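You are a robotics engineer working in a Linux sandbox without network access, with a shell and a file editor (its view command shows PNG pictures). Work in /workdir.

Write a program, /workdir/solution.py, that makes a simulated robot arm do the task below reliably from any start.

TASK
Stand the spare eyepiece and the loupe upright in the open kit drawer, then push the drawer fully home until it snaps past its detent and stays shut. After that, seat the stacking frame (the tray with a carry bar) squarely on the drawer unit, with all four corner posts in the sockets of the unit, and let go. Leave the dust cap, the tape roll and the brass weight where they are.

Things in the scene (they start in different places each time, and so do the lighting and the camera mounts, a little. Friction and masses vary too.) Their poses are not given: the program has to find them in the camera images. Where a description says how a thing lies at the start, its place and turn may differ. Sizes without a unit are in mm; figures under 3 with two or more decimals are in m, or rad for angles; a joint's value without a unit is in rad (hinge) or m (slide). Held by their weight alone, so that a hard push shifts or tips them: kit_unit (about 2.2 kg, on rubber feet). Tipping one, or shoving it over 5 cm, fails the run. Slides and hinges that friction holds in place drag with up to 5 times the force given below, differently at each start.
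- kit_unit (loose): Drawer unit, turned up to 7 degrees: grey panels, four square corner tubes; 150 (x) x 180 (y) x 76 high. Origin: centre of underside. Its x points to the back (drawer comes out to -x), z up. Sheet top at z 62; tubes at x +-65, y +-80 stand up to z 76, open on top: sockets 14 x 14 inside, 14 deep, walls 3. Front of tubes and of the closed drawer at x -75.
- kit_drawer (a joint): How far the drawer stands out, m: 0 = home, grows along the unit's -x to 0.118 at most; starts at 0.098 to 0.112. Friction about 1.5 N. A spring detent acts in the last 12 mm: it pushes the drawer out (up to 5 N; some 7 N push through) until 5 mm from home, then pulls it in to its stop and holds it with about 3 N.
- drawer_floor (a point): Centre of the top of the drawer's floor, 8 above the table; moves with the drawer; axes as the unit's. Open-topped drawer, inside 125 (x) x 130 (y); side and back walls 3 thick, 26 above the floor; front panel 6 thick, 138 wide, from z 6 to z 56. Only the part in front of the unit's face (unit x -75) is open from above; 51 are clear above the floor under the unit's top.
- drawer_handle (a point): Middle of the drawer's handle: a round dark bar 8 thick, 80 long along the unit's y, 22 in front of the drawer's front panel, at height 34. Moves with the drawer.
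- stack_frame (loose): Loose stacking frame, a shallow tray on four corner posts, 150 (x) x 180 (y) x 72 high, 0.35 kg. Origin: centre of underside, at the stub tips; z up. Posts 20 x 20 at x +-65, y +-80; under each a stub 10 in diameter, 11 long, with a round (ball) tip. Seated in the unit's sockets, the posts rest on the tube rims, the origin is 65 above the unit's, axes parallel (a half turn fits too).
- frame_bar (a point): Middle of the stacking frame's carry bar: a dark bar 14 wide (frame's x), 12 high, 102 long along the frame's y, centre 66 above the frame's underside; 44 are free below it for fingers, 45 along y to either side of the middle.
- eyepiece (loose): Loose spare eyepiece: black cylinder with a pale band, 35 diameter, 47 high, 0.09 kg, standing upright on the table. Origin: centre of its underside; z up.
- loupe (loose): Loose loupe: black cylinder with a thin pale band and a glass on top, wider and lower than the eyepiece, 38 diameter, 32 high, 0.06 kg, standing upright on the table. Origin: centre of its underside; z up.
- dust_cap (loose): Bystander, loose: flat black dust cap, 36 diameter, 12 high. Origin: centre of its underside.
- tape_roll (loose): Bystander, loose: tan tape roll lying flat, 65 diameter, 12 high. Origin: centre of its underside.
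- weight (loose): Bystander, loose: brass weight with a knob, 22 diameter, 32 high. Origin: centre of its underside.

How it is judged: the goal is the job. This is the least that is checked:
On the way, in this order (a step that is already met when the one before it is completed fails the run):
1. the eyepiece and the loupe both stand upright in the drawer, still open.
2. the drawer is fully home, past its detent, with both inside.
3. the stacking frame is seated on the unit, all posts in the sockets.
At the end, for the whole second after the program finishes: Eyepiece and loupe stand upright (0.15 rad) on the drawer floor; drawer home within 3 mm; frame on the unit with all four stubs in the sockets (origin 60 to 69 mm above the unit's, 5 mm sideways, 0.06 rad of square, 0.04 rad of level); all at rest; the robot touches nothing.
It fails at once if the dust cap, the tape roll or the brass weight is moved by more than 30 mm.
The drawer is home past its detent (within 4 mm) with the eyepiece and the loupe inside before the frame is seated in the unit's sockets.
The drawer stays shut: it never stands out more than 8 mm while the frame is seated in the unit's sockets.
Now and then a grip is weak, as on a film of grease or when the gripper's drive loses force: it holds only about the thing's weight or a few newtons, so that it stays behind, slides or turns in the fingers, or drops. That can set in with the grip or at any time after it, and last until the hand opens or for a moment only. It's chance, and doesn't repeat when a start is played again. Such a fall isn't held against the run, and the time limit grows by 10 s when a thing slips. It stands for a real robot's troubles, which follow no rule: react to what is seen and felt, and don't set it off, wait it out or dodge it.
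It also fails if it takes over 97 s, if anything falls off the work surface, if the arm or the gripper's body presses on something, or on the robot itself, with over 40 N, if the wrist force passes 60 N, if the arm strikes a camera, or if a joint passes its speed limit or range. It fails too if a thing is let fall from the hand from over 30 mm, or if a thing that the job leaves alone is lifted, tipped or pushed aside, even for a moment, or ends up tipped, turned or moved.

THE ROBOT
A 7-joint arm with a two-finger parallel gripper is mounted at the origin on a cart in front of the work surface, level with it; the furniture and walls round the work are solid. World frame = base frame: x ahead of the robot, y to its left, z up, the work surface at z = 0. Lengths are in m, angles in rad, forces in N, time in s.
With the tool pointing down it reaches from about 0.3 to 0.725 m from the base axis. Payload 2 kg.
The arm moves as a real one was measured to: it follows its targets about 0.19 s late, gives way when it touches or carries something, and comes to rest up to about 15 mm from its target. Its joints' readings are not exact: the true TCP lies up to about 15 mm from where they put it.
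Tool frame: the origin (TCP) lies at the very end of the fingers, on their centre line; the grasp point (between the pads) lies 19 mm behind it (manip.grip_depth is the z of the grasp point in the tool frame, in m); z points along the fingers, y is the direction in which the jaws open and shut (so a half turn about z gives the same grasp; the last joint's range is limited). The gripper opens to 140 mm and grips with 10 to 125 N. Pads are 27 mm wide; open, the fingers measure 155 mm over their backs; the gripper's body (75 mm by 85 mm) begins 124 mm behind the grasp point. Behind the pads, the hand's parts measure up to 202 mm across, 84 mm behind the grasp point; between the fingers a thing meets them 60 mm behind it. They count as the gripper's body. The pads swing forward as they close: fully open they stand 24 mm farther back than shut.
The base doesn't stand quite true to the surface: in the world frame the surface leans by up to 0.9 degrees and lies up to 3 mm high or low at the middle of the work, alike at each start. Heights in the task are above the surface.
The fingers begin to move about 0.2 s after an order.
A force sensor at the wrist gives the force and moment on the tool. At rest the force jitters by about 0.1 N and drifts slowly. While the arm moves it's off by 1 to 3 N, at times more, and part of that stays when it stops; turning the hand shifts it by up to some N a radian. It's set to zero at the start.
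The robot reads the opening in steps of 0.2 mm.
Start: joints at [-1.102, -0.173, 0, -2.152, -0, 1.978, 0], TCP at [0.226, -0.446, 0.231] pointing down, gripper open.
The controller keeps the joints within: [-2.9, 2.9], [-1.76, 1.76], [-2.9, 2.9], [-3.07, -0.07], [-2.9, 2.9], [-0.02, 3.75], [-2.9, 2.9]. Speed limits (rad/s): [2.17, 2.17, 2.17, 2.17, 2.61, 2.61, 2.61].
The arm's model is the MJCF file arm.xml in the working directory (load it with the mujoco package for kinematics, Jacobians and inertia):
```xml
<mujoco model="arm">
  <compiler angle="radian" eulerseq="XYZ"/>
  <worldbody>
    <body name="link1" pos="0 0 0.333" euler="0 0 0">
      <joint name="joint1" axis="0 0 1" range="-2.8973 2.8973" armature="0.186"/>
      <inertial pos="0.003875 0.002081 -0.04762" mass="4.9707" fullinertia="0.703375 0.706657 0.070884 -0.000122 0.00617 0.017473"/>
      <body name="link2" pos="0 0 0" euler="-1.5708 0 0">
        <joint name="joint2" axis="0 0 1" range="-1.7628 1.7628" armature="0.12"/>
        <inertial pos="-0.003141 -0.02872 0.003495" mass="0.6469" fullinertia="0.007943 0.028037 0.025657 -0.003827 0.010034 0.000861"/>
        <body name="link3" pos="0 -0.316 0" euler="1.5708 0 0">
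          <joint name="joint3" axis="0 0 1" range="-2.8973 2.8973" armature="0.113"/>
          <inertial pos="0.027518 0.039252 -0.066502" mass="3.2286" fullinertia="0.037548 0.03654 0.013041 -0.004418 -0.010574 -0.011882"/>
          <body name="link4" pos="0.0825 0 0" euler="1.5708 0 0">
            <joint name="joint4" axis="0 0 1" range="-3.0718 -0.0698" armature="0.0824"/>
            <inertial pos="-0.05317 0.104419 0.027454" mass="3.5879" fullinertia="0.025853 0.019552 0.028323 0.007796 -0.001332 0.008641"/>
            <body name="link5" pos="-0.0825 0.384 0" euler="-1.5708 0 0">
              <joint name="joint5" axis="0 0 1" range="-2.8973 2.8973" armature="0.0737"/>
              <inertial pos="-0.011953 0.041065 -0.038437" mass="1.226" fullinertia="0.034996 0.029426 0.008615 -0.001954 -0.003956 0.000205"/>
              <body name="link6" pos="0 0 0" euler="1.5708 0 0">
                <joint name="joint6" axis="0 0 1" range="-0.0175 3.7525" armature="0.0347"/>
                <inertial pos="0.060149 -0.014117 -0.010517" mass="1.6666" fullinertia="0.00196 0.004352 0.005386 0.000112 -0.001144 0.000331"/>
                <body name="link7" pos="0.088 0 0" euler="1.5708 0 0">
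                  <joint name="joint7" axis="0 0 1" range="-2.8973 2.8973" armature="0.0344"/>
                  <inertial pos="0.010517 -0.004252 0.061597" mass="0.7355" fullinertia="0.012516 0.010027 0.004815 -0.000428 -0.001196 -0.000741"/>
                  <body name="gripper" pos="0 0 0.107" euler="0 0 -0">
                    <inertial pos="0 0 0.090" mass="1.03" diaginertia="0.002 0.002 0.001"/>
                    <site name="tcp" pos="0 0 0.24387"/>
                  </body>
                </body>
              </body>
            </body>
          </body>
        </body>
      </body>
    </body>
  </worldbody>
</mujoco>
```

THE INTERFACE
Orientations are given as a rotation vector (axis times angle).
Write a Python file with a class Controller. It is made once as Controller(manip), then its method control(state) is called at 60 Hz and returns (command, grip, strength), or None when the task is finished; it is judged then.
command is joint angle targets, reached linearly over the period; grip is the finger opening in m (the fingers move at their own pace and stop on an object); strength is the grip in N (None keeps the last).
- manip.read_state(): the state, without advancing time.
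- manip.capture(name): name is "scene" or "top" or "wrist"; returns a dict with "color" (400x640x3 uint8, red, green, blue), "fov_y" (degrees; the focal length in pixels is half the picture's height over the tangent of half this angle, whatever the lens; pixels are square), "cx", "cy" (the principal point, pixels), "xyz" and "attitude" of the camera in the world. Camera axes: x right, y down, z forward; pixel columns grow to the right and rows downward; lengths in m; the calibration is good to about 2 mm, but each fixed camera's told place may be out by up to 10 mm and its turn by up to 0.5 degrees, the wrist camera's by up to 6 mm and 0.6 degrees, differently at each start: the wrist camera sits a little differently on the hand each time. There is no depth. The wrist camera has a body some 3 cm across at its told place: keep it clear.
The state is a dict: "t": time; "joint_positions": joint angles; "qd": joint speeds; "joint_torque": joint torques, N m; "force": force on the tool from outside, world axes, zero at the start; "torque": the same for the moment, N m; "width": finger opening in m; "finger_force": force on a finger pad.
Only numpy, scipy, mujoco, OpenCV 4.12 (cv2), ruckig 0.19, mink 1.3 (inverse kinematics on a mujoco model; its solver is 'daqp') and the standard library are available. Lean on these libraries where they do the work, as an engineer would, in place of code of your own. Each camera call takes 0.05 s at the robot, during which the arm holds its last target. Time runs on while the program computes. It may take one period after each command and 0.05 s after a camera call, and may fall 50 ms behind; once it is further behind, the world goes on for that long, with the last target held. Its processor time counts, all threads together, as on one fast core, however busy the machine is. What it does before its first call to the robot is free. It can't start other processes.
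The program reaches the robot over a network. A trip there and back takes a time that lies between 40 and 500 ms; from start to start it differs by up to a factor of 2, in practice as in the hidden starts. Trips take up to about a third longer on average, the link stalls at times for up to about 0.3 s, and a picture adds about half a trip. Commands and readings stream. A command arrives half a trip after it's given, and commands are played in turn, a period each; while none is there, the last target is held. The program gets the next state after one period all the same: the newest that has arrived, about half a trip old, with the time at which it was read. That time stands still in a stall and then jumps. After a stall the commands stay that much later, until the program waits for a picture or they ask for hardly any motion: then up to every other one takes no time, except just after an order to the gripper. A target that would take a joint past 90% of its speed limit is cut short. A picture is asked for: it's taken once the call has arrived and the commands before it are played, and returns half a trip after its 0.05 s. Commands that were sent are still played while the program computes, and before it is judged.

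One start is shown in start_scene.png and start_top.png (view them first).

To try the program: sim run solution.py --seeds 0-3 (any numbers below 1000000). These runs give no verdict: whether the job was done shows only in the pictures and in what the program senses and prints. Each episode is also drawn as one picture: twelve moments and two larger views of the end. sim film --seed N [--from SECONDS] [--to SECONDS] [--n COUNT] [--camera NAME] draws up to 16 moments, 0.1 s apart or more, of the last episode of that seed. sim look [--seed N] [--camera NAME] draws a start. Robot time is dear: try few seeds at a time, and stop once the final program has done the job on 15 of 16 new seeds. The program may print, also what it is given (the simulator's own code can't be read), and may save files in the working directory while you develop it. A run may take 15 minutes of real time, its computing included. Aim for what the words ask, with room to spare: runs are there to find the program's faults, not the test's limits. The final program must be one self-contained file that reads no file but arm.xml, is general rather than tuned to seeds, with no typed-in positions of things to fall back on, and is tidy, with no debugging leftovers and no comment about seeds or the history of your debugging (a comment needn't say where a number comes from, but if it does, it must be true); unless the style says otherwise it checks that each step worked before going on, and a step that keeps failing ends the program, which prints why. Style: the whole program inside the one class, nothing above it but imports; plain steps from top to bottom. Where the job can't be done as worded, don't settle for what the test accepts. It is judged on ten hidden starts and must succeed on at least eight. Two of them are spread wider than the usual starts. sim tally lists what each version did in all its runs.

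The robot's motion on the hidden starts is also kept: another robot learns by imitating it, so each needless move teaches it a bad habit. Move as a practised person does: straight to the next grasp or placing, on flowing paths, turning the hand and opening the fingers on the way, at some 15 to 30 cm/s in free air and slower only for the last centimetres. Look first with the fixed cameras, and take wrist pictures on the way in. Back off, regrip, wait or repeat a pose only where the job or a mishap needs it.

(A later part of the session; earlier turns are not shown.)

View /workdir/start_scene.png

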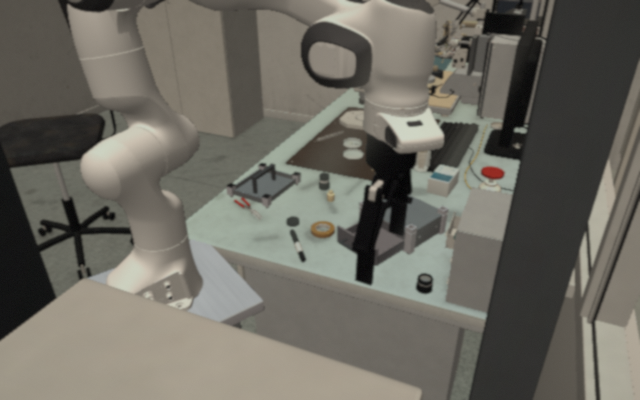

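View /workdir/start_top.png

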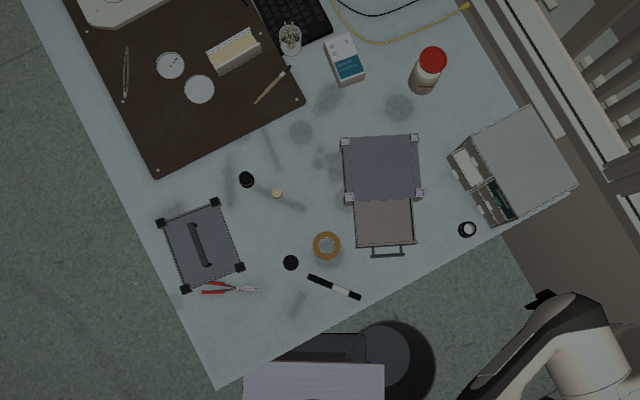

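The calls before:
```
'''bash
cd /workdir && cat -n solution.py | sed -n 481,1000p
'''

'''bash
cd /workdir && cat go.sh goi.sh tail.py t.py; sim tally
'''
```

```text
   481	        Any speed left from an interrupted move fades out meanwhile. The fingers, which start late,
   482	        get their order just before the end.
   483	        """
   484	        origin, coast, fade = self.goal, self.velocity, 0.3
   485	        last, parts, begin, end = origin + coast * fade / 2, [], 0.0, 0.0
   486	        for pose, speed in legs:
   487	            span, last = pose - last, pose
   488	            length = max(np.linalg.norm(span[:3]), abs(span[3]) * speed / 1.4, abs(span[4:]).max() * speed / 0.7, 1e-6)
   489	            request, profile = ruckig.InputParameter(1), ruckig.Trajectory(1)
   490	            request.target_position = [length]
   491	            request.max_velocity, request.max_acceleration, request.max_jerk = [speed], [0.9], [6.0]
   492	            ruckig.Ruckig(1).calculate(request, profile)
   493	            begin = end - min(0.36, profile.duration / 2, (end - begin) / 2)
   494	            end = begin + profile.duration
   495	            parts.append((begin, profile, span / length))
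   496	        for t in np.arange(1, np.ceil(max(end, fade) * self.RATE) + 1) / self.RATE:
   497	            u = min(t / fade, 1)
   498	            self.goal = origin + coast * fade * (u - u ** 3 + u ** 4 / 2) + sum(
   499	                way * profile.at_time(np.clip(t - start, 0, profile.duration))[0][0] for start, profile, way in parts)
   500	            if then_opening is not None and t > end - 0.12:
   501	                self.opening = then_opening
   502	            if min(self.forces) > 25 and legs[-1][0][2] < origin[2]:
   503	                self.opening = self.opening or (0 if self.held_width else self.state["width"])
   504	                raise self.Mishap("the hand ran into something")
   505	            yield
   506	
   507	    def route(self, pose):
   508	        """Legs to a pose that rise before they go sideways, and go sideways before they sink."""
   509	        if np.linalg.norm(pose[:2] - self.goal[:2]) < 0.012 and abs(pose[4] - self.goal[4]) < 0.1:
   510	            return [(pose, self.FAST if pose[2] > self.goal[2] else self.BRISK)]
   511	        if pose[2] > self.goal[2] + 0.03:
   512	            return [(self.above(self.goal, pose[2] - self.goal[2]), self.FAST), (pose, self.FAST)]
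   513	        if self.held_width and pose[2] < self.goal[2] - 0.03:
   514	            return [(self.above(pose, self.goal[2] - pose[2] - 0.01), self.BRISK), (pose, self.BRISK)]
   515	        return [(pose, self.FAST)]
   516	
   517	    def travel(self, pose, opening):
   518	        """Take the empty hand to a pose, setting the fingers on the way once they are clear of things."""
   519	        for _ in self.move(*self.route(pose)):
   520	            if self.goal[2] > min(pose[2] - 0.01, self.table + 0.07):
   521	                self.opening = opening
   522	            yield
   523	
   524	    def carry(self, name, pose, *legs, then_opening=None):
   525	        """Move with a thing in the hand, watching that it stays there."""
   526	        for _ in self.move(*self.route(pose), *legs, then_opening=then_opening):
   527	            self.check_grip(name)
   528	            yield
   529	
   530	    def check_grip(self, name):
   531	        """If the fingers have shut, the thing has stayed behind or has fallen somewhere below them."""
   532	        if self.state["width"] > 0.5 * self.held_width:
   533	            return
   534	        self.held_width = 0.0
   535	        tcp, rot = self.hand()
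   536	        if np.linalg.norm(tcp[:2] - self.things[name][:2]) > 0.025:
   537	            self.things[name] = self.parts(x=tcp[0], y=tcp[1], z=self.support(tcp), yaw=self.heading(rot) - np.pi / 2)
   538	        raise self.Mishap("it slipped from the fingers")
   539	
   540	    def pick(self, name, grip, width, play):
   541	        """Come down on a thing of this width with so much play between the fingers, and close them on it."""
   542	        self.opening = width + play
   543	        heights = [self.goal[2] - grip[2], 0.065] if abs(grip - self.goal)[3:].max() > 0.3 else [0.065]
   544	        yield from self.move(*((self.above(grip, height), self.BRISK) for height in heights), (grip, 0.14), then_opening=0)
   545	        self.held_width = width
   546	
   547	        def closed():
   548	            self.check_grip(name)
   549	            return self.state["width"] < width + 0.004 and self.state["finger_force"] > 0.5
   550	
   551	        if not (yield from self.until(closed, 2.0)):
   552	            self.opening, self.held_width = width + play, 0.0
   553	            yield from self.wait(0.5)
   554	            raise self.Mishap("the fingers did not close on it")
   555	
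   556	    def release(self):
   557	        if not (yield from self.until(lambda: self.state["width"] > self.held_width + 0.002, 2.0)):
   558	            raise RuntimeError("the fingers do not open")
   559	        self.held_width, self.touching = 0.0, False
   560	
   561	    def until(self, done, seconds):
   562	        for _ in self.wait(seconds):
   563	            if done():
   564	                return True
   565	            yield
   566	        return False
   567	
   568	    def wait(self, seconds):
   569	        for _ in range(round(seconds * self.RATE)):
   570	            yield
   571	
   572	    def hand(self):
   573	        """Position and rotation of the TCP by the joint readings."""
   574	        self.data.qpos[:] = self.state["joint_positions"]
   575	        mujoco.mj_kinematics(self.model, self.data)
   576	        return self.data.site("tcp").xpos.copy(), self.data.site("tcp").xmat.reshape(3, 3).copy()
   577	
   578	    def solve_joints(self):
   579	        rot = Rotation.from_euler("ZYX", self.goal[3:]).as_matrix() @ self.HAND_DOWN
   580	        self.reach_task.set_target(mink.SE3.from_rotation_and_translation(mink.SO3.from_matrix(rot), self.goal[:3]))
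   581	        for _ in range(2):
   582	            step = mink.solve_ik(self.arm, [self.reach_task, self.elbow_task], 1.0, "daqp", 1e-6, limits=self.limits)
   583	            self.arm.integrate_inplace(step, 1.0)
   584	        return self.arm.q
   585	
   586	    def joint_command(self):
   587	        """Joint targets that lead the plan by just the stretch the arm's springs need to follow it."""
   588	        q, past = self.solve_joints(), self.planned
   589	        past.append(q)
   590	        speed = (q - past[-2]) * self.RATE
   591	        acceleration = np.clip((q - 2 * past[-2] + past[-3]) * self.RATE ** 2, -6, 6)
   592	
   593	        # The readings belong to an earlier part of the plan; how much earlier is tracked as the arm moves.
   594	        back = int(self.lag)
   595	        stride = past[-back] - past[-back - 1]
   596	        error = past[-back] - (self.lag - back) * stride - self.state["joint_positions"]
   597	        if self.touching or self.stalled:
   598	            error = np.zeros(7)
   599	        behind = error @ stride / (stride @ stride + 1e-5)
   600	        error -= behind * stride
   601	        self.lag = np.clip(self.lag + 0.15 * behind, 2, self.RATE - 2)
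   602	
   603	        model, data = self.model, self.arm.data
   604	        flange, tip, inertia, gravity = np.zeros((6, 7)), np.zeros((3, 7)), np.zeros(7), np.zeros(7)
   605	        mujoco.mj_jacBody(model, data, flange[:3], flange[3:], model.body("gripper").id)
   606	        mujoco.mj_jacSite(model, data, tip, None, model.site("tcp").id)
   607	        mujoco.mj_crb(model, data)
   608	        mujoco.mj_mulM(model, data, inertia, acceleration)
   609	        mujoco.mj_rne(model, data, 0, gravity)
   610	        spring = self.JOINT_SPRING + flange.T @ self.FLANGE_SPRING @ flange
   611	        damper = self.JOINT_DAMPER + flange.T @ self.FLANGE_DAMPER @ flange
   612	
   613	        # Friction is met the way a joint should move or, when it should stand, towards where it should be.
   614	        way = np.clip(speed / 0.01 + np.clip(error / 0.0015, -1, 1), -1, 1)
   615	        loss = self.GRAVITY_SHARE * gravity
   616	        self.drag += 0.3 * ((self.FRICTION + 0.95 * abs(loss)) * way + self.BIAS + loss + tip.T @ self.load - self.drag)
   617	        self.trim = np.clip(self.trim + spring @ np.clip(error, -0.01, 0.01) * 1.0 / self.RATE, -0.5, 0.5)
   618	        torque = inertia + damper @ speed + self.drag + self.trim
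   619	        change = np.clip(q + np.linalg.solve(spring, torque), *model.jnt_range.T) - self.command
   620	        self.command = self.command + change / max(1, np.max(abs(change) * self.RATE / self.TOP_SPEED))
   621	        return self.command
   622	
   623	    # ------------------------------------------------------------------ seeing
   624	
   625	    @staticmethod
   626	    def view(shot):
   627	        grey = cv2.cvtColor(shot["color"], cv2.COLOR_RGB2GRAY).astype(np.float32)
   628	        grey = cv2.GaussianBlur(grey / np.float32(np.percentile(grey[::4, ::4], 85)), (0, 0), 0.6)
   629	        return SimpleNamespace(
   630	            grey=grey, clear=np.ones_like(grey), xyz=np.array(shot["xyz"]),
   631	            rot=Rotation.from_rotvec(shot["attitude"]).as_matrix(), centre=np.array([shot["cx"], shot["cy"]]),
   632	            focal=grey.shape[0] / 2 / np.tan(np.radians(shot["fov_y"] / 2)))
   633	
   634	    def capture(self, camera):
   635	        """A picture; by the time it is back, the arm has caught up with the plan and any backlog is gone."""
   636	        view = self.view(self.manip.capture(camera))
   637	        self.state = self.manip.read_state()
   638	        self.planned.extend([self.arm.q] * self.RATE)
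   639	        self.lag = self.usual_lag = min(self.lag, self.usual_lag + 1)
   640	        return view
   641	
   642	    def look_from_top(self):
   643	        view = self.capture("top")
   644	        view.xyz += self.top_error
   645	        return view
   646	
   647	    def look(self):
   648	        """A wrist picture, with the hand's pose at that moment and the fingers masked out."""
   649	        view = self.latest = self.capture("wrist")
   650	        upright = view.rot @ self.mount[1].T
   651	        tcp = view.xyz - upright @ self.mount[0]
   652	        view.hand = self.pose(tcp, self.heading(upright))
   653	        view.xyz -= upright @ self.mount_error
   654	        half = self.state["width"] / 2
   655	        pad = list(product((-0.015, 0.015), (half - 0.001, half + 0.009), (-0.001, 0.07)))
   656	        links = [(x, y, z) for x in (-0.019, 0.02)
   657	                 for y, z in ((half, 0.066), (half + 0.04, 0.08), (0.01, 0.17), (0.065, 0.15))]
   658	        for part, side in product((pad, links), (-1, 1)):
   659	            self.mask(view, tcp + (np.array(part) * [1, side, 1] + [0, 0, self.swing(2 * half)]) @ upright.T)
   660	        return view
   661	
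   662	    @staticmethod
   663	    def swing(width):
   664	        """How far the fingertips stand behind the TCP."""
   665	        return 0.024 * (width / 0.14) ** 2.4
   666	
   667	    def record(self, name, pose):
   668	        """The first thing seen close up tells the top camera's error, which is much the same for all things."""
   669	        if not self.top_error.any() and not self.lying(pose) and np.linalg.norm((pose - self.things[name])[:2]) < 0.06:
   670	            self.top_error, self.table = pose[:3] - self.things[name][:3], pose[2]
   671	            for thing in self.things.values():
   672	                thing[:3] += self.top_error
   673	        self.things[name] = pose
   674	
   675	    def find_from_top(self, view, name, options):
   676	        spread = self.parts(x=0.02, y=0.02, yaw=0.1, slide=0.01 * (name == "unit"))
   677	        pose, score = self.locate(view, name, self.parts(x=self.MID_REACH), 0.45, spread, options, peaks=2)
   678	        if score < 0.3:
   679	            raise RuntimeError(f"the {name} is not in the top picture")
   680	        return pose
   681	
   682	    def find_discs(self, view):
   683	        """The round black things in the top picture, each as its fits to all three outlines."""
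   684	        discs, spread = [], self.parts(x=0.02, y=0.02)
   685	        for shape in self.ROUND:
   686	            for guess in self.search(view, shape, self.parts(x=self.MID_REACH), 0.45, self.options(), count=10, peaks=10):
   687	                known = any(np.linalg.norm(guess[:2] - fits[shape][0][:2]) < 0.02 for fits in discs)
   688	                if not known and self.fit(view, shape, guess, spread)[1] > 0.58:
   689	                    discs.append({name: self.fit(view, name, guess, spread) for name in self.ROUND})
   690	        return discs
   691	
   692	    def find_unit(self, view, radius, options, trust=1.0):
   693	        """Update the unit's pose; trust is how much this view may change its height, tilt and slide."""
   694	        spread = self.parts(x=0.02, y=0.02, yaw=0.05) + trust * self.parts(z=0.01, roll=0.02, pitch=0.02, slide=0.005)
   695	        unit, score = self.locate(view, "unit", self.things["unit"], radius, spread, options)
   696	        if score < 0.3:
   697	            raise self.Mishap("the drawer unit cannot be made out")
   698	        self.things["unit"] = unit
   699	
   700	    def locate_frame(self, view, guess):
   701	        """The frame's pose and score: about level and near the guess or, failing that, fallen or slipped askew."""
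   702	        spread = self.parts(x=0.02, y=0.02, z=0.01, roll=0.02, pitch=0.02, yaw=0.05)
   703	        level = self.locate(view, "frame", guess, 0.04, spread, self.options(z=np.arange(-0.012, 0.013, 0.004)))
   704	        if level[1] > 0.5:
   705	            return level
   706	        loose = self.parts(x=0.05, y=0.05, z=0.04, roll=0.3, pitch=0.3, yaw=0.3)
   707	        wide = self.options(z=np.arange(-0.06, 0.061, 0.02), yaw=np.arange(-0.4, 0.41, 0.1))
   708	        rough = max((self.fit(view, "frame", pose, loose, reaches=(16, 12, 9, 7, 5, 4, 3, 2, 1.5))
   709	                     for pose in self.search(view, "frame", guess, 0.12, wide, count=8, peaks=1)),
   710	                    key=lambda fit: fit[1], default=level)
   711	        near = self.options(z=np.arange(-0.012, 0.013, 0.006), roll=(-0.12, 0, 0.12), pitch=(-0.12, 0, 0.12))
   712	        return max(level, rough, self.locate(view, "frame", rough[0], 0.02, loose / 3, near), key=lambda fit: fit[1])
   713	
   714	    def support(self, point, below_top=False):
   715	        """The height of what is at a place: the unit's top, the drawer's floor or walls, or the table."""
   716	        unit = self.things["unit"]
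   717	        x, y, _ = self.local(unit, np.r_[point[:2], unit[2]])
   718	        if abs(x) < 0.075 and abs(y) < 0.09 and not below_top:
   719	            return self.place(unit, [x, y, 0.062])[2]
   720	        if -0.069 - unit[6] < x < 0 and abs(y) < 0.065:
   721	            return self.place(unit, [x, y, 0.008])[2]
   722	        if -0.075 - unit[6] < x < 0 and abs(y) < 0.069 or -0.101 - unit[6] < x < 0 and abs(y) < 0.04:
   723	            return self.place(unit, [x, y, 0.034])[2]
   724	        return self.table
   725	
   726	    def hunt(self, view, name, guess, radius):
   727	        """Look far and wide for an optic that has fallen, standing or lying; None if it is not seen."""
   728	        unit, fits = self.things["unit"], []
   729	        below = deepcopy(view)
   730	        self.mask(below, self.place(unit, list(product((-0.077, 0.075), (-0.086, 0.086), [0.062]))))
   731	        for (sight, level), lying in product(((below, self.table + 0.004), (view, unit[2] + 0.062)), (0, 1)):
   732	            start = self.parts(x=guess[0], y=guess[1], z=level + lying * self.girth(name) / 2, pitch=lying * np.pi / 2)
   733	            options = self.options(yaw=np.arange(0, 2 * np.pi, np.pi / 8) if lying else [0])
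   734	            for pose in self.search(sight, name, start, radius, options, count=30 if lying else 5, peaks=5):
   735	                rise = self.support(self.middle(pose), below_top=sight is below) - level
   736	                if abs(rise) < 0.02:
   737	                    spread = self.parts(x=0.02, y=0.02, z=0.003, pitch=0.3 * lying, yaw=0.3 * lying)
   738	                    pose, score = self.fit(sight, name, pose + self.parts(z=rise), spread)
   739	                    seen = len(self.trace(sight, name, pose)[0]) / len(self.trace(sight, name, pose, masked=False)[0])
   740	                    score *= min(seen / 0.55, 1)
   741	                    if score > 0.42 and self.plausible(sight, name, pose):
   742	                        fits.append((pose, score))
   743	        return max(fits, key=lambda fit: fit[1], default=[None])[0]
   744	
   745	    def plausible(self, view, name, pose):
   746	        """Whether a match is this optic, rather than one of the other round things or some likeness of outline."""
   747	        others = [thing for other, thing in self.things.items() if other in self.ROUND and other != name]
   748	        if any(np.linalg.norm(self.middle(pose)[:2] - other[:2]) < 0.025 for other in others):
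   749	            return False
   750	        if not self.lying(pose):
   751	            return (self.glass(view, pose) > 0.15) == (name == "loupe")
   752	        inside = list(product([-0.01], np.linspace(-0.011, 0.011, 5), (0.004, 0.011, self.SECTIONS[name][1][0][0] - 0.006)))
   753	        pixels = self.project(view, self.place(pose, inside))[None]
   754	        greys = self.sample(view.grey, pixels)[self.sample(view.clear, pixels) > 0.99]
   755	        return greys.size > 3 and np.mean(greys < 0.62) > 0.8
   756	
   757	    def glass(self, view, pose):
   758	        """How much brighter the middle of a round thing's top is than its rim."""
   759	        rim, middle = (self.sample(view.grey, self.project(view, self.place(pose, self.ring(0.03, radius)))[None]).mean()
   760	                       for radius in (0.015, 0.005))
   761	        return middle - rim
   762	
   763	    def band(self, view, pose):
   764	        """How much pale shows inside a black disc."""
   765	        rings = np.vstack([self.ring(0.006, radius) for radius in np.linspace(0.005, 0.0133, 8)])
   766	        greys = self.sample(view.grey, self.project(view, self.place(pose, rings))[None])
   767	        return np.percentile(greys, 97) - np.median(greys)
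   768	
   769	    # ------------------------------------------------------------------ fitting edge models to pictures
   770	
   771	    def locate(self, view, name, guess, radius, spread, options, count=8, peaks=1):
   772	        """The best fitting pose near a guess, and its score."""
   773	        fits = [self.fit(view, name, pose, spread) for pose in self.search(view, name, guess, radius, options, count, peaks)]
   774	        return max(fits, key=lambda fit: fit[1], default=(guess, 0.0))
   775	
   776	    def search(self, view, name, guess, radius, options, count, peaks):
   777	        """Rough poses: slide the edges of each option of the guess over the picture and keep the best matches."""
   778	        pixels_per_metre = view.focal / np.linalg.norm(guess[:3] - view.xyz)
   779	        scale = 1 / 2 if name in ("unit", "frame") or radius * pixels_per_metre > 200 else 1
   780	        gx, gy = (cv2.Sobel(view.grey, cv2.CV_32F, *order, scale=1 / 8) * view.clear for order in ((1, 0), (0, 1)))
   781	        size = cv2.magnitude(gx, gy) + 1e-6
   782	        gain = 1 / (size + 0.04)
   783	        field = cv2.merge([gx * gain, gy * gain, (gx * gx - gy * gy) * gain / size, 2 * gx * gy * gain / size])
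   784	        field = cv2.GaussianBlur(cv2.resize(field, None, fx=scale, fy=scale, interpolation=cv2.INTER_AREA), (0, 0), 0.8)
   785	        r, hits = int(radius * pixels_per_metre * scale), []
   786	        for pose in guess + options:
   787	            points, _, shade, pixels, normals = self.trace(view, name, pose, masked=False)
   788	            cells = ((pixels + 0.5) * scale).astype(int)
   789	            low, high = cells.min(0), cells.max(0) + 1
   790	            nx, ny = normals.T
   791	            template = np.zeros((*(high - low)[::-1], 4), np.float32)
   792	            np.add.at(template, tuple((cells - low).T[::-1]),
   793	                      np.c_[shade * nx, shade * ny, (shade == 0) * (nx * nx - ny * ny), (shade == 0) * 2 * nx * ny])
   794	            window = cv2.warpAffine(field, np.c_[np.eye(2), r - low], tuple(high - low + 2 * r), flags=cv2.INTER_NEAREST)
   795	            match = cv2.matchTemplate(window, template, cv2.TM_CCORR) / len(cells)
   796	            v, u = np.nonzero(match == cv2.dilate(match, np.ones((5, 5))))
   797	            middle, level = pixels.mean(0), self.place(pose, points)[:, 2].mean()
   798	            for k in np.argsort(-match[v, u])[:peaks]:
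   799	                moved = middle + np.array([u[k] - r, v[k] - r]) / scale
   800	                shift = self.back_project(view, moved, level) - self.back_project(view, middle, level)
   801	                hits.append((match[v[k], u[k]], pose + np.r_[shift, 0, 0, 0, 0]))
   802	        return [pose for _, pose in sorted(hits, key=lambda hit: -hit[0])[:count]]
   803	
   804	    def fit(self, view, name, guess, spread, reaches=(5, 3, 2, 1.5)):
   805	        """Pull a thing's edges onto the picture's; spread is how far each part of the pose may be out.
   806	
   807	        Returns the pose and a score from 0 to 1 for how well the edges then agree.
   808	        """
   809	        pose, free = guess.copy(), np.flatnonzero(spread)
   810	        for reach in reaches:
   811	            points, slides, shade, pixels, normals = self.trace(view, name, pose)
   812	            if len(points) < 12:
   813	                return pose, 0.0
   814	            offsets = np.arange(-reach - 0.5, reach + 0.51, 0.25)
   815	            profile = self.sample(view.grey, pixels[:, None] + offsets[:, None] * normals[:, None])
   816	            slope, offsets = profile[:, 4:] - profile[:, :-4], offsets[2:-2]
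   817	            slope = np.where(shade[:, None] == 0, abs(slope), slope * shade[:, None]).clip(1e-6)
   818	            peaks = (slope >= np.roll(slope, 1, 1)) & (slope >= np.roll(slope, -1, 1)) & (abs(offsets) < reach)
   819	            merit = peaks * slope / (slope + 0.04) * np.exp(-0.5 * (offsets / reach) ** 2)
   820	            crest = np.exp(-0.5 * ((offsets - offsets[merit.argmax(1), None]) / 0.6) ** 2) * slope ** 2
   821	            gaps, weight = crest @ offsets / crest.sum(1), merit.max(1)
   822	            nudged = [self.project(view, self.place(pose + nudge, points, slides)) for nudge in 1e-5 * np.eye(7)[free]]
   823	            jacobian = ((np.array(nudged) - pixels) * normals).sum(2).T / 1e-5
   824	            step = np.zeros(len(free))
   825	            for tolerance in (reach, reach / 2, reach / 3):
   826	                weighted = jacobian.T * weight / (1 + ((gaps - jacobian @ step) / tolerance) ** 2) ** 2
   827	                step = np.linalg.solve(weighted @ jacobian + np.diag(spread[free] ** -2),
   828	                                       weighted @ gaps + (guess - pose)[free] / spread[free] ** 2)
   829	            pose[free] += step
   830	        return pose, np.mean(weight * np.exp(-0.5 * ((gaps - jacobian @ step) / 0.6) ** 2))
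   831	
   832	    def trace(self, view, name, pose, masked=True):
   833	        """Points along a thing's unmasked edges, with their pixels and the edges' normals in the picture."""
   834	        rows = np.array(self.edges(view, name, pose))
   835	        spans = rows[:, 3:6] - rows[:, :3]
   836	        spacing = 2.5 * np.linalg.norm(view.xyz - pose[:3]) / view.focal
   837	        counts = np.minimum(np.ceil(np.linalg.norm(spans, axis=1) / spacing), 25).astype(int)
   838	        k = np.repeat(np.arange(len(rows)), counts)
   839	        points = rows[k, :3] + spans[k] * np.hstack([(np.arange(n) + 0.5) / n for n in counts])[:, None]
   840	        shade, slides = rows[k, 6], rows[k, 7]
   841	        pixels = self.project(view, self.place(pose, points, slides))
   842	        along = self.project(view, self.place(pose, points + 0.01 * spans[k], slides)) - pixels
   843	        normals = along[:, ::-1] * [-1, 1] / np.linalg.norm(along, axis=1, keepdims=True)
   844	        seen = self.sample(view.clear, pixels[None])[0] > 0.99 if masked else slice(None)
   845	        return points[seen], slides[seen], shade[seen], pixels[seen], normals[seen]
   846	
   847	    def edges(self, view, name, pose):
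   848	        """Rows of (start, end, shade, slides): shade is 1 if darker on the left, -1 if lighter, 0 if either."""
   849	        corners = list(product((-0.065, 0.065), (-0.08, 0.08)))
   850	        if name == "unit":
   851	            rows = [(-0.075, 0.068, 0.062, -0.075, -0.068, 0.062, 0, 0), (0.075, -0.068, 0.062, 0.075, 0.068, 0.062, 1, 0)]
   852	            rows += [(s * 0.053, s * 0.086, 0.062, -s * 0.053, s * 0.086, 0.062, 1, 0) for s in (-1, 1)]
   853	            for x, y in corners:
   854	                rows += self.rectangle(x, y, 0.01, 0.01, 0.076, -1) + self.rectangle(x, y, 0.007, 0.007, 0.076, 1)
   855	            panel = self.rectangle(-0.072, 0, 0.003, 0.069, 0.056, 0, slides=1)
   856	            handle = self.rectangle(-0.097, 0, 0.004, 0.04, 0.034, 1, slides=1)[1::2]
   857	            return rows + handle + (panel if pose[6] > 0.04 else [])
   858	        if name == "frame":
   859	            rows = self.rectangle(0, 0, 0.007, 0.051, 0.07, 1)
   860	            for x, y in corners:
   861	                rows += self.rectangle(x, y, 0.01, 0.01, 0.042, 1)
   862	            for s in (-1, 1):
   863	                rows += [(s * 0.069, -s * 0.068, 0.032, s * 0.069, s * 0.068, 0.032, 1, 0),
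   864	                         (s * 0.053, s * 0.084, 0.032, -s * 0.053, s * 0.084, 0.032, 1, 0)]
   865	            return rows
   866	        if name == "pads":  # their slide is the finger opening
   867	            pad = np.array(list(product((-0.0135, 0.0135), (pose[6] / 2, pose[6] / 2 + 0.0075), (0, 0.045))))
   868	            return [row for s in (-1, 1) for row in self.outline(view, pose, pad * [1, s, 1]) if min(row[2], row[5]) == 0]
   869	        if not self.lying(pose):
   870	            return self.outline(view, pose, np.vstack([self.ring(*ring) for ring in self.ROUND[name]]))
   871	        rows, eye = [], self.local(pose, view.xyz)[:2]
   872	        for rings in self.SECTIONS[name]:
   873	            band, points = self.ring(*rings[-1]), np.vstack([self.ring(*ring) for ring in rings])
   874	            rows += [row for row in self.outline(view, pose, points) if not row[2] == row[5] == band[0, 2]]
   875	            rows += [(*band[k - 1], *band[k], 0, 0) for k in np.flatnonzero(band[:, :2] @ eye > 0.005 * np.linalg.norm(eye))]
   876	        return rows
   877	
   878	    def outline(self, view, pose, points):
   879	        pixels = self.project(view, self.place(pose, points)).astype(np.float32)
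   880	        hull = cv2.convexHull(pixels, clockwise=True, returnPoints=False).ravel()
   881	        return [(*points[hull[k - 1]], *points[hull[k]], 1, 0) for k in range(len(hull))]
   882	
   883	    @staticmethod
   884	    def rectangle(x, y, half_x, half_y, z, shade, slides=0):
   885	        corners = [(x + i * half_x, y + j * half_y, z) for i, j in ((1, -1), (1, 1), (-1, 1), (-1, -1))]
   886	        return [(*corners[k - 1], *corners[k], shade, slides) for k in range(4)]
   887	
   888	    @staticmethod
   889	    def ring(height, radius):
   890	        angles = np.linspace(0, 2 * np.pi, 24, endpoint=False)
   891	        return np.c_[radius * np.cos(angles), radius * np.sin(angles), np.full(24, height)]
   892	
   893	    # ------------------------------------------------------------------ geometry
   894	
   895	    def parts(self, **values):
   896	        """A thing's pose, or a change or spread of one, from its named parts."""
   897	        return np.array([values.get(part, 0) for part in self.POSE_PARTS], float)
   898	
   899	    def options(self, **values):
   900	        """All combinations of the listed changes to a thing's pose."""
   901	        return np.array(list(product(*(values.get(part, [0]) for part in self.POSE_PARTS))), float)
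   902	
   903	    @staticmethod
   904	    def heading(rot):
   905	        return np.arctan2(rot[1, 0], rot[0, 0])
   906	
   907	    @staticmethod
   908	    def turn(pose):
   909	        return Rotation.from_euler("xyz", pose[3:6]).as_matrix()
   910	
   911	    def place(self, pose, points, slides=0):
   912	        """A thing's own points in the world; those marked as sliding move with the drawer."""
   913	        return (points - np.multiply.outer(slides, [pose[6], 0, 0])) @ self.turn(pose).T + pose[:3]
   914	
   915	    def local(self, pose, point):
   916	        return (point - pose[:3]) @ self.turn(pose)
   917	
   918	    @staticmethod
   919	    def project(view, points):
   920	        local = (points - view.xyz) @ view.rot
   921	        return view.centre + view.focal * local[..., :2] / local[..., 2:]
   922	
   923	    @staticmethod
   924	    def back_project(view, pixel, height):
   925	        ray = view.rot @ np.r_[(pixel - view.centre) / view.focal, 1]
   926	        return view.xyz + ray * (height - view.xyz[2]) / ray[2]
   927	
   928	    @staticmethod
   929	    def sample(image, pixels):
   930	        return cv2.remap(image, pixels.astype(np.float32), None, cv2.INTER_LINEAR)
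   931	
   932	    def mask(self, view, points, clear=0):
   933	        cv2.fillConvexPoly(view.clear, cv2.convexHull(self.project(view, points).astype(np.int32)), clear)
```

```text
cat solution.py tail.py > dev.py; sim run dev.py --seeds $1
cat solution.py tail.py > dev_drop.py; sed "s/__DROPS__/$2/" inj.py >> dev_drop.py; sim run dev_drop.py --seeds $1


import pickle as _p, time as _t, traceback as _tb, sys as _s
_Base = Controller
class _Manip:
    def __init__(s, m, c): s.m, s.c = m, c
    def read_state(s): return s.m.read_state()
    def capture(s, n):
        r = s.m.capture(n); s.c.pics.append(dict(r, name=n, st=s.m.read_state(), tick=len(s.c.log))); return r
class Controller(_Base):
    def __init__(s, manip):
        s.log, s.pics, s.fits, s.notes, s.units = [], [], [], [], []
        super().__init__(_Manip(manip, s))
    def locate(s, view, name, guess, *a, **k):
        r = super().locate(view, name, guess, *a, **k)
        s.fits.append(dict(pic=len(s.pics) - 1, name=name, guess=guess.copy(), a=a, k=k, pose=r[0].copy(), score=r[1], xyz=view.xyz.copy(), rot=view.rot.copy(), clear=view.clear.astype(np.uint8)))
        s.notes.append(f'{name[:4]}{r[1]:.2f}')
        return r
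    def frame_is_seated(s):
        u, f = s.things['unit'], s.things['frame']; r = super().frame_is_seated()
        if abs(f[1] - u[1]) < .1: print('frame rel', s.local(u, f[:3]), (f - u)[3:6], r)
        return r
    def release(s):
        if s.held_width == .014: print('seat err', (1000 * (s.hand()[0] - s.goal[:3])).round(1), 'F', s.state['force'].round(1))
        yield from super().release()
    def find_unit(s, *a, **k):
        super().find_unit(*a, **k); s.units.append(s.things['unit'].copy())
    def control(s, st):
        try: r = super().control(st)
        except Exception: _tb.print_exc(file=_s.stdout); r = None
        s.log.append((st, s.command.copy(), s.goal.copy(), s.opening, s.lag, s.trim.copy(), s.load.copy()))
        if r is None:
            key = f"{s.pics[0]['xyz'][0] * 1e6:.0f}"
            print('log', key, 'mount', s.mount_error, 'top', s.top_error); print(*s.notes); print('unit', s.units[:1], 'moves', *[(1000 * (b - a))[[0, 1, 2, 5, 6]].round(1) for a, b in zip(s.units, s.units[1:])])
            for n in ('eyepiece', 'loupe'): print(n, (1000 * s.local(s.things['unit'], s.things[n][:3])).round(), end=' ')
            print('weak ticks', sum(0 < l[0]['finger_force'] < 15 and .008 < l[0]['width'] for l in s.log))
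            _p.dump((s.log, s.pics, s.fits), open(f'/workdir/d/r{key}.pkl', 'wb'))
        return r
np.set_printoptions(precision=4, suppress=True, linewidth=200)
from show import *
from types import SimpleNamespace
import glob
base=load(337185)[1][0]
files=sorted(glob.glob('pics/look_*.png'),key=lambda f:int(f[10:-4]))[24:]
tops=[pickle.load(open(f,'rb'))[1][0] for f in sorted(glob.glob('d/r3*.pkl'))]
n0=len(tops);tops+=[dict(base,color=cv2.imread(f)[...,::-1].copy()) for f in files]
class K(Controller):
    def find_discs(s,v): s.dd=super().find_discs(v);s.nd=len(s.dd);s.mn=min(max(x[1] for x in f.values()) for f in s.dd);return s.dd
    def locate(s,*a,**k): r=super().locate(*a,**k);s.sc=getattr(s,'sc',[])+[r[1]];return r
ims=[]
for i,p in enumerate(tops):
    c=K(SimpleNamespace(read_state=lambda:base['st'],capture=lambda n:p));t=time.process_time();c.survey();t=time.process_time()-t
    im=cv2.convertScaleAbs(p['color'][...,::-1],alpha=1.5);v=c.top
    for n,x in c.things.items():
        for q in c.trace(v,n,x)[3]: cv2.circle(im,(int(round(q[0])),int(round(q[1]))),int(n in('eyepiece','loupe')),{'eyepiece':(0,0,255),'loupe':(255,0,0)}.get(n,(0,255,0)),-1)
    ys=[]
    for n in('eyepiece','loupe'):
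        x=c.things[n];y=c.grasp_yaw(x,c.drawer_yaw());ys.append(y-c.drawer_yaw())
        a,b=c.project(v,c.place(np.r_[x[:3],0,0,y,0],[[0,.09,0],[0,-.09,0]])).astype(int);cv2.line(im,a,b,(0,0,255) if n=='eyepiece' else (255,0,0))
    print(i,round(t,2),c.nd,round(c.mn,2),np.round(c.sc,2),np.round(ys,2),'band',[round(float(c.band(v,c.things[n])),3) for n in('eyepiece','dust cap')],c.things['dust cap'][:2].round(2))
    if i>=n0: ims.append(cv2.resize(im[60:330,130:530],None,fx=.8,fy=.8,interpolation=cv2.INTER_AREA))
cv2.imwrite('m.png',np.vstack([np.hstack(ims[i:i+5]) for i in range(0,40,5)]))
for k in('dropA','dropB','dropC','miss'):
    log,pics,fits=load(k);c=K(SimpleNamespace(read_state=lambda:pics[0]['st'],capture=lambda n:pics[0]));c.survey();n=fits[3]['name']
    if k=='miss': print(k,c.hunt(fitview(pics,fits[3]),'loupe',fits[3]['guess'],.2));continue
    c.record(n,fits[3]['pose']);c.things['unit']=fits[4]['pose']
    for f in fits:
        if f['name']=='eyepiece' and f['score']<.6: print(k,c.hunt(fitview(pics,f),'eyepiece',f['guess'],.2))
version 1, probe.py: 3 runs, on seeds 0-2; peak wrist force 0 N, highest fall 0 mm, largest shift of a thing to be left alone 0 mm
version 2, probe2.py: 1 runs, on seeds 1; peak wrist force 1 N, highest fall 0 mm, largest shift of a thing to be left alone 0 mm
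version 3, dev.py: 1 runs, on seeds 1; peak wrist force 13 N, highest fall 1 mm, largest shift of a thing to be left alone 0 mm
version 4, dev.py: 6 runs, on seeds 3-8; peak wrist force 14 N, highest fall 4 mm, largest shift of a thing to be left alone 380 mm
version 5, dev.py: 4 runs, on seeds 3-4,7-8; peak wrist force 10 N, highest fall 2 mm, largest shift of a thing to be left alone 0 mm
version 6, dev_drop.py: 1 runs, on seeds 4; peak wrist force 7 N, highest fall 66 mm, largest shift of a thing to be left alone 2 mm
version 7, dev_drop.py: 1 runs, on seeds 11; peak wrist force 5 N, highest fall 48 mm, largest shift of a thing to be left alone 0 mm
version 8, dev_drop.py: 1 runs, on seeds 2; peak wrist force 4 N, highest fall 54 mm, largest shift of a thing to be left alone 0 mm
version 9, dev_drop.py: 1 runs, on seeds 11; peak wrist force 8 N, highest fall 59 mm, largest shift of a thing to be left alone 0 mm
version 10, dev_drop.py: 1 runs, on seeds 2; peak wrist force 35 N, highest fall 70 mm, largest shift of a thing to be left alone 0 mm
version 11, dev.py: 6 runs, on seeds 20-25; peak wrist force 11 N, highest fall 1 mm, largest shift of a thing to be left alone 0 mm
The program as it stands hasn't run.
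```

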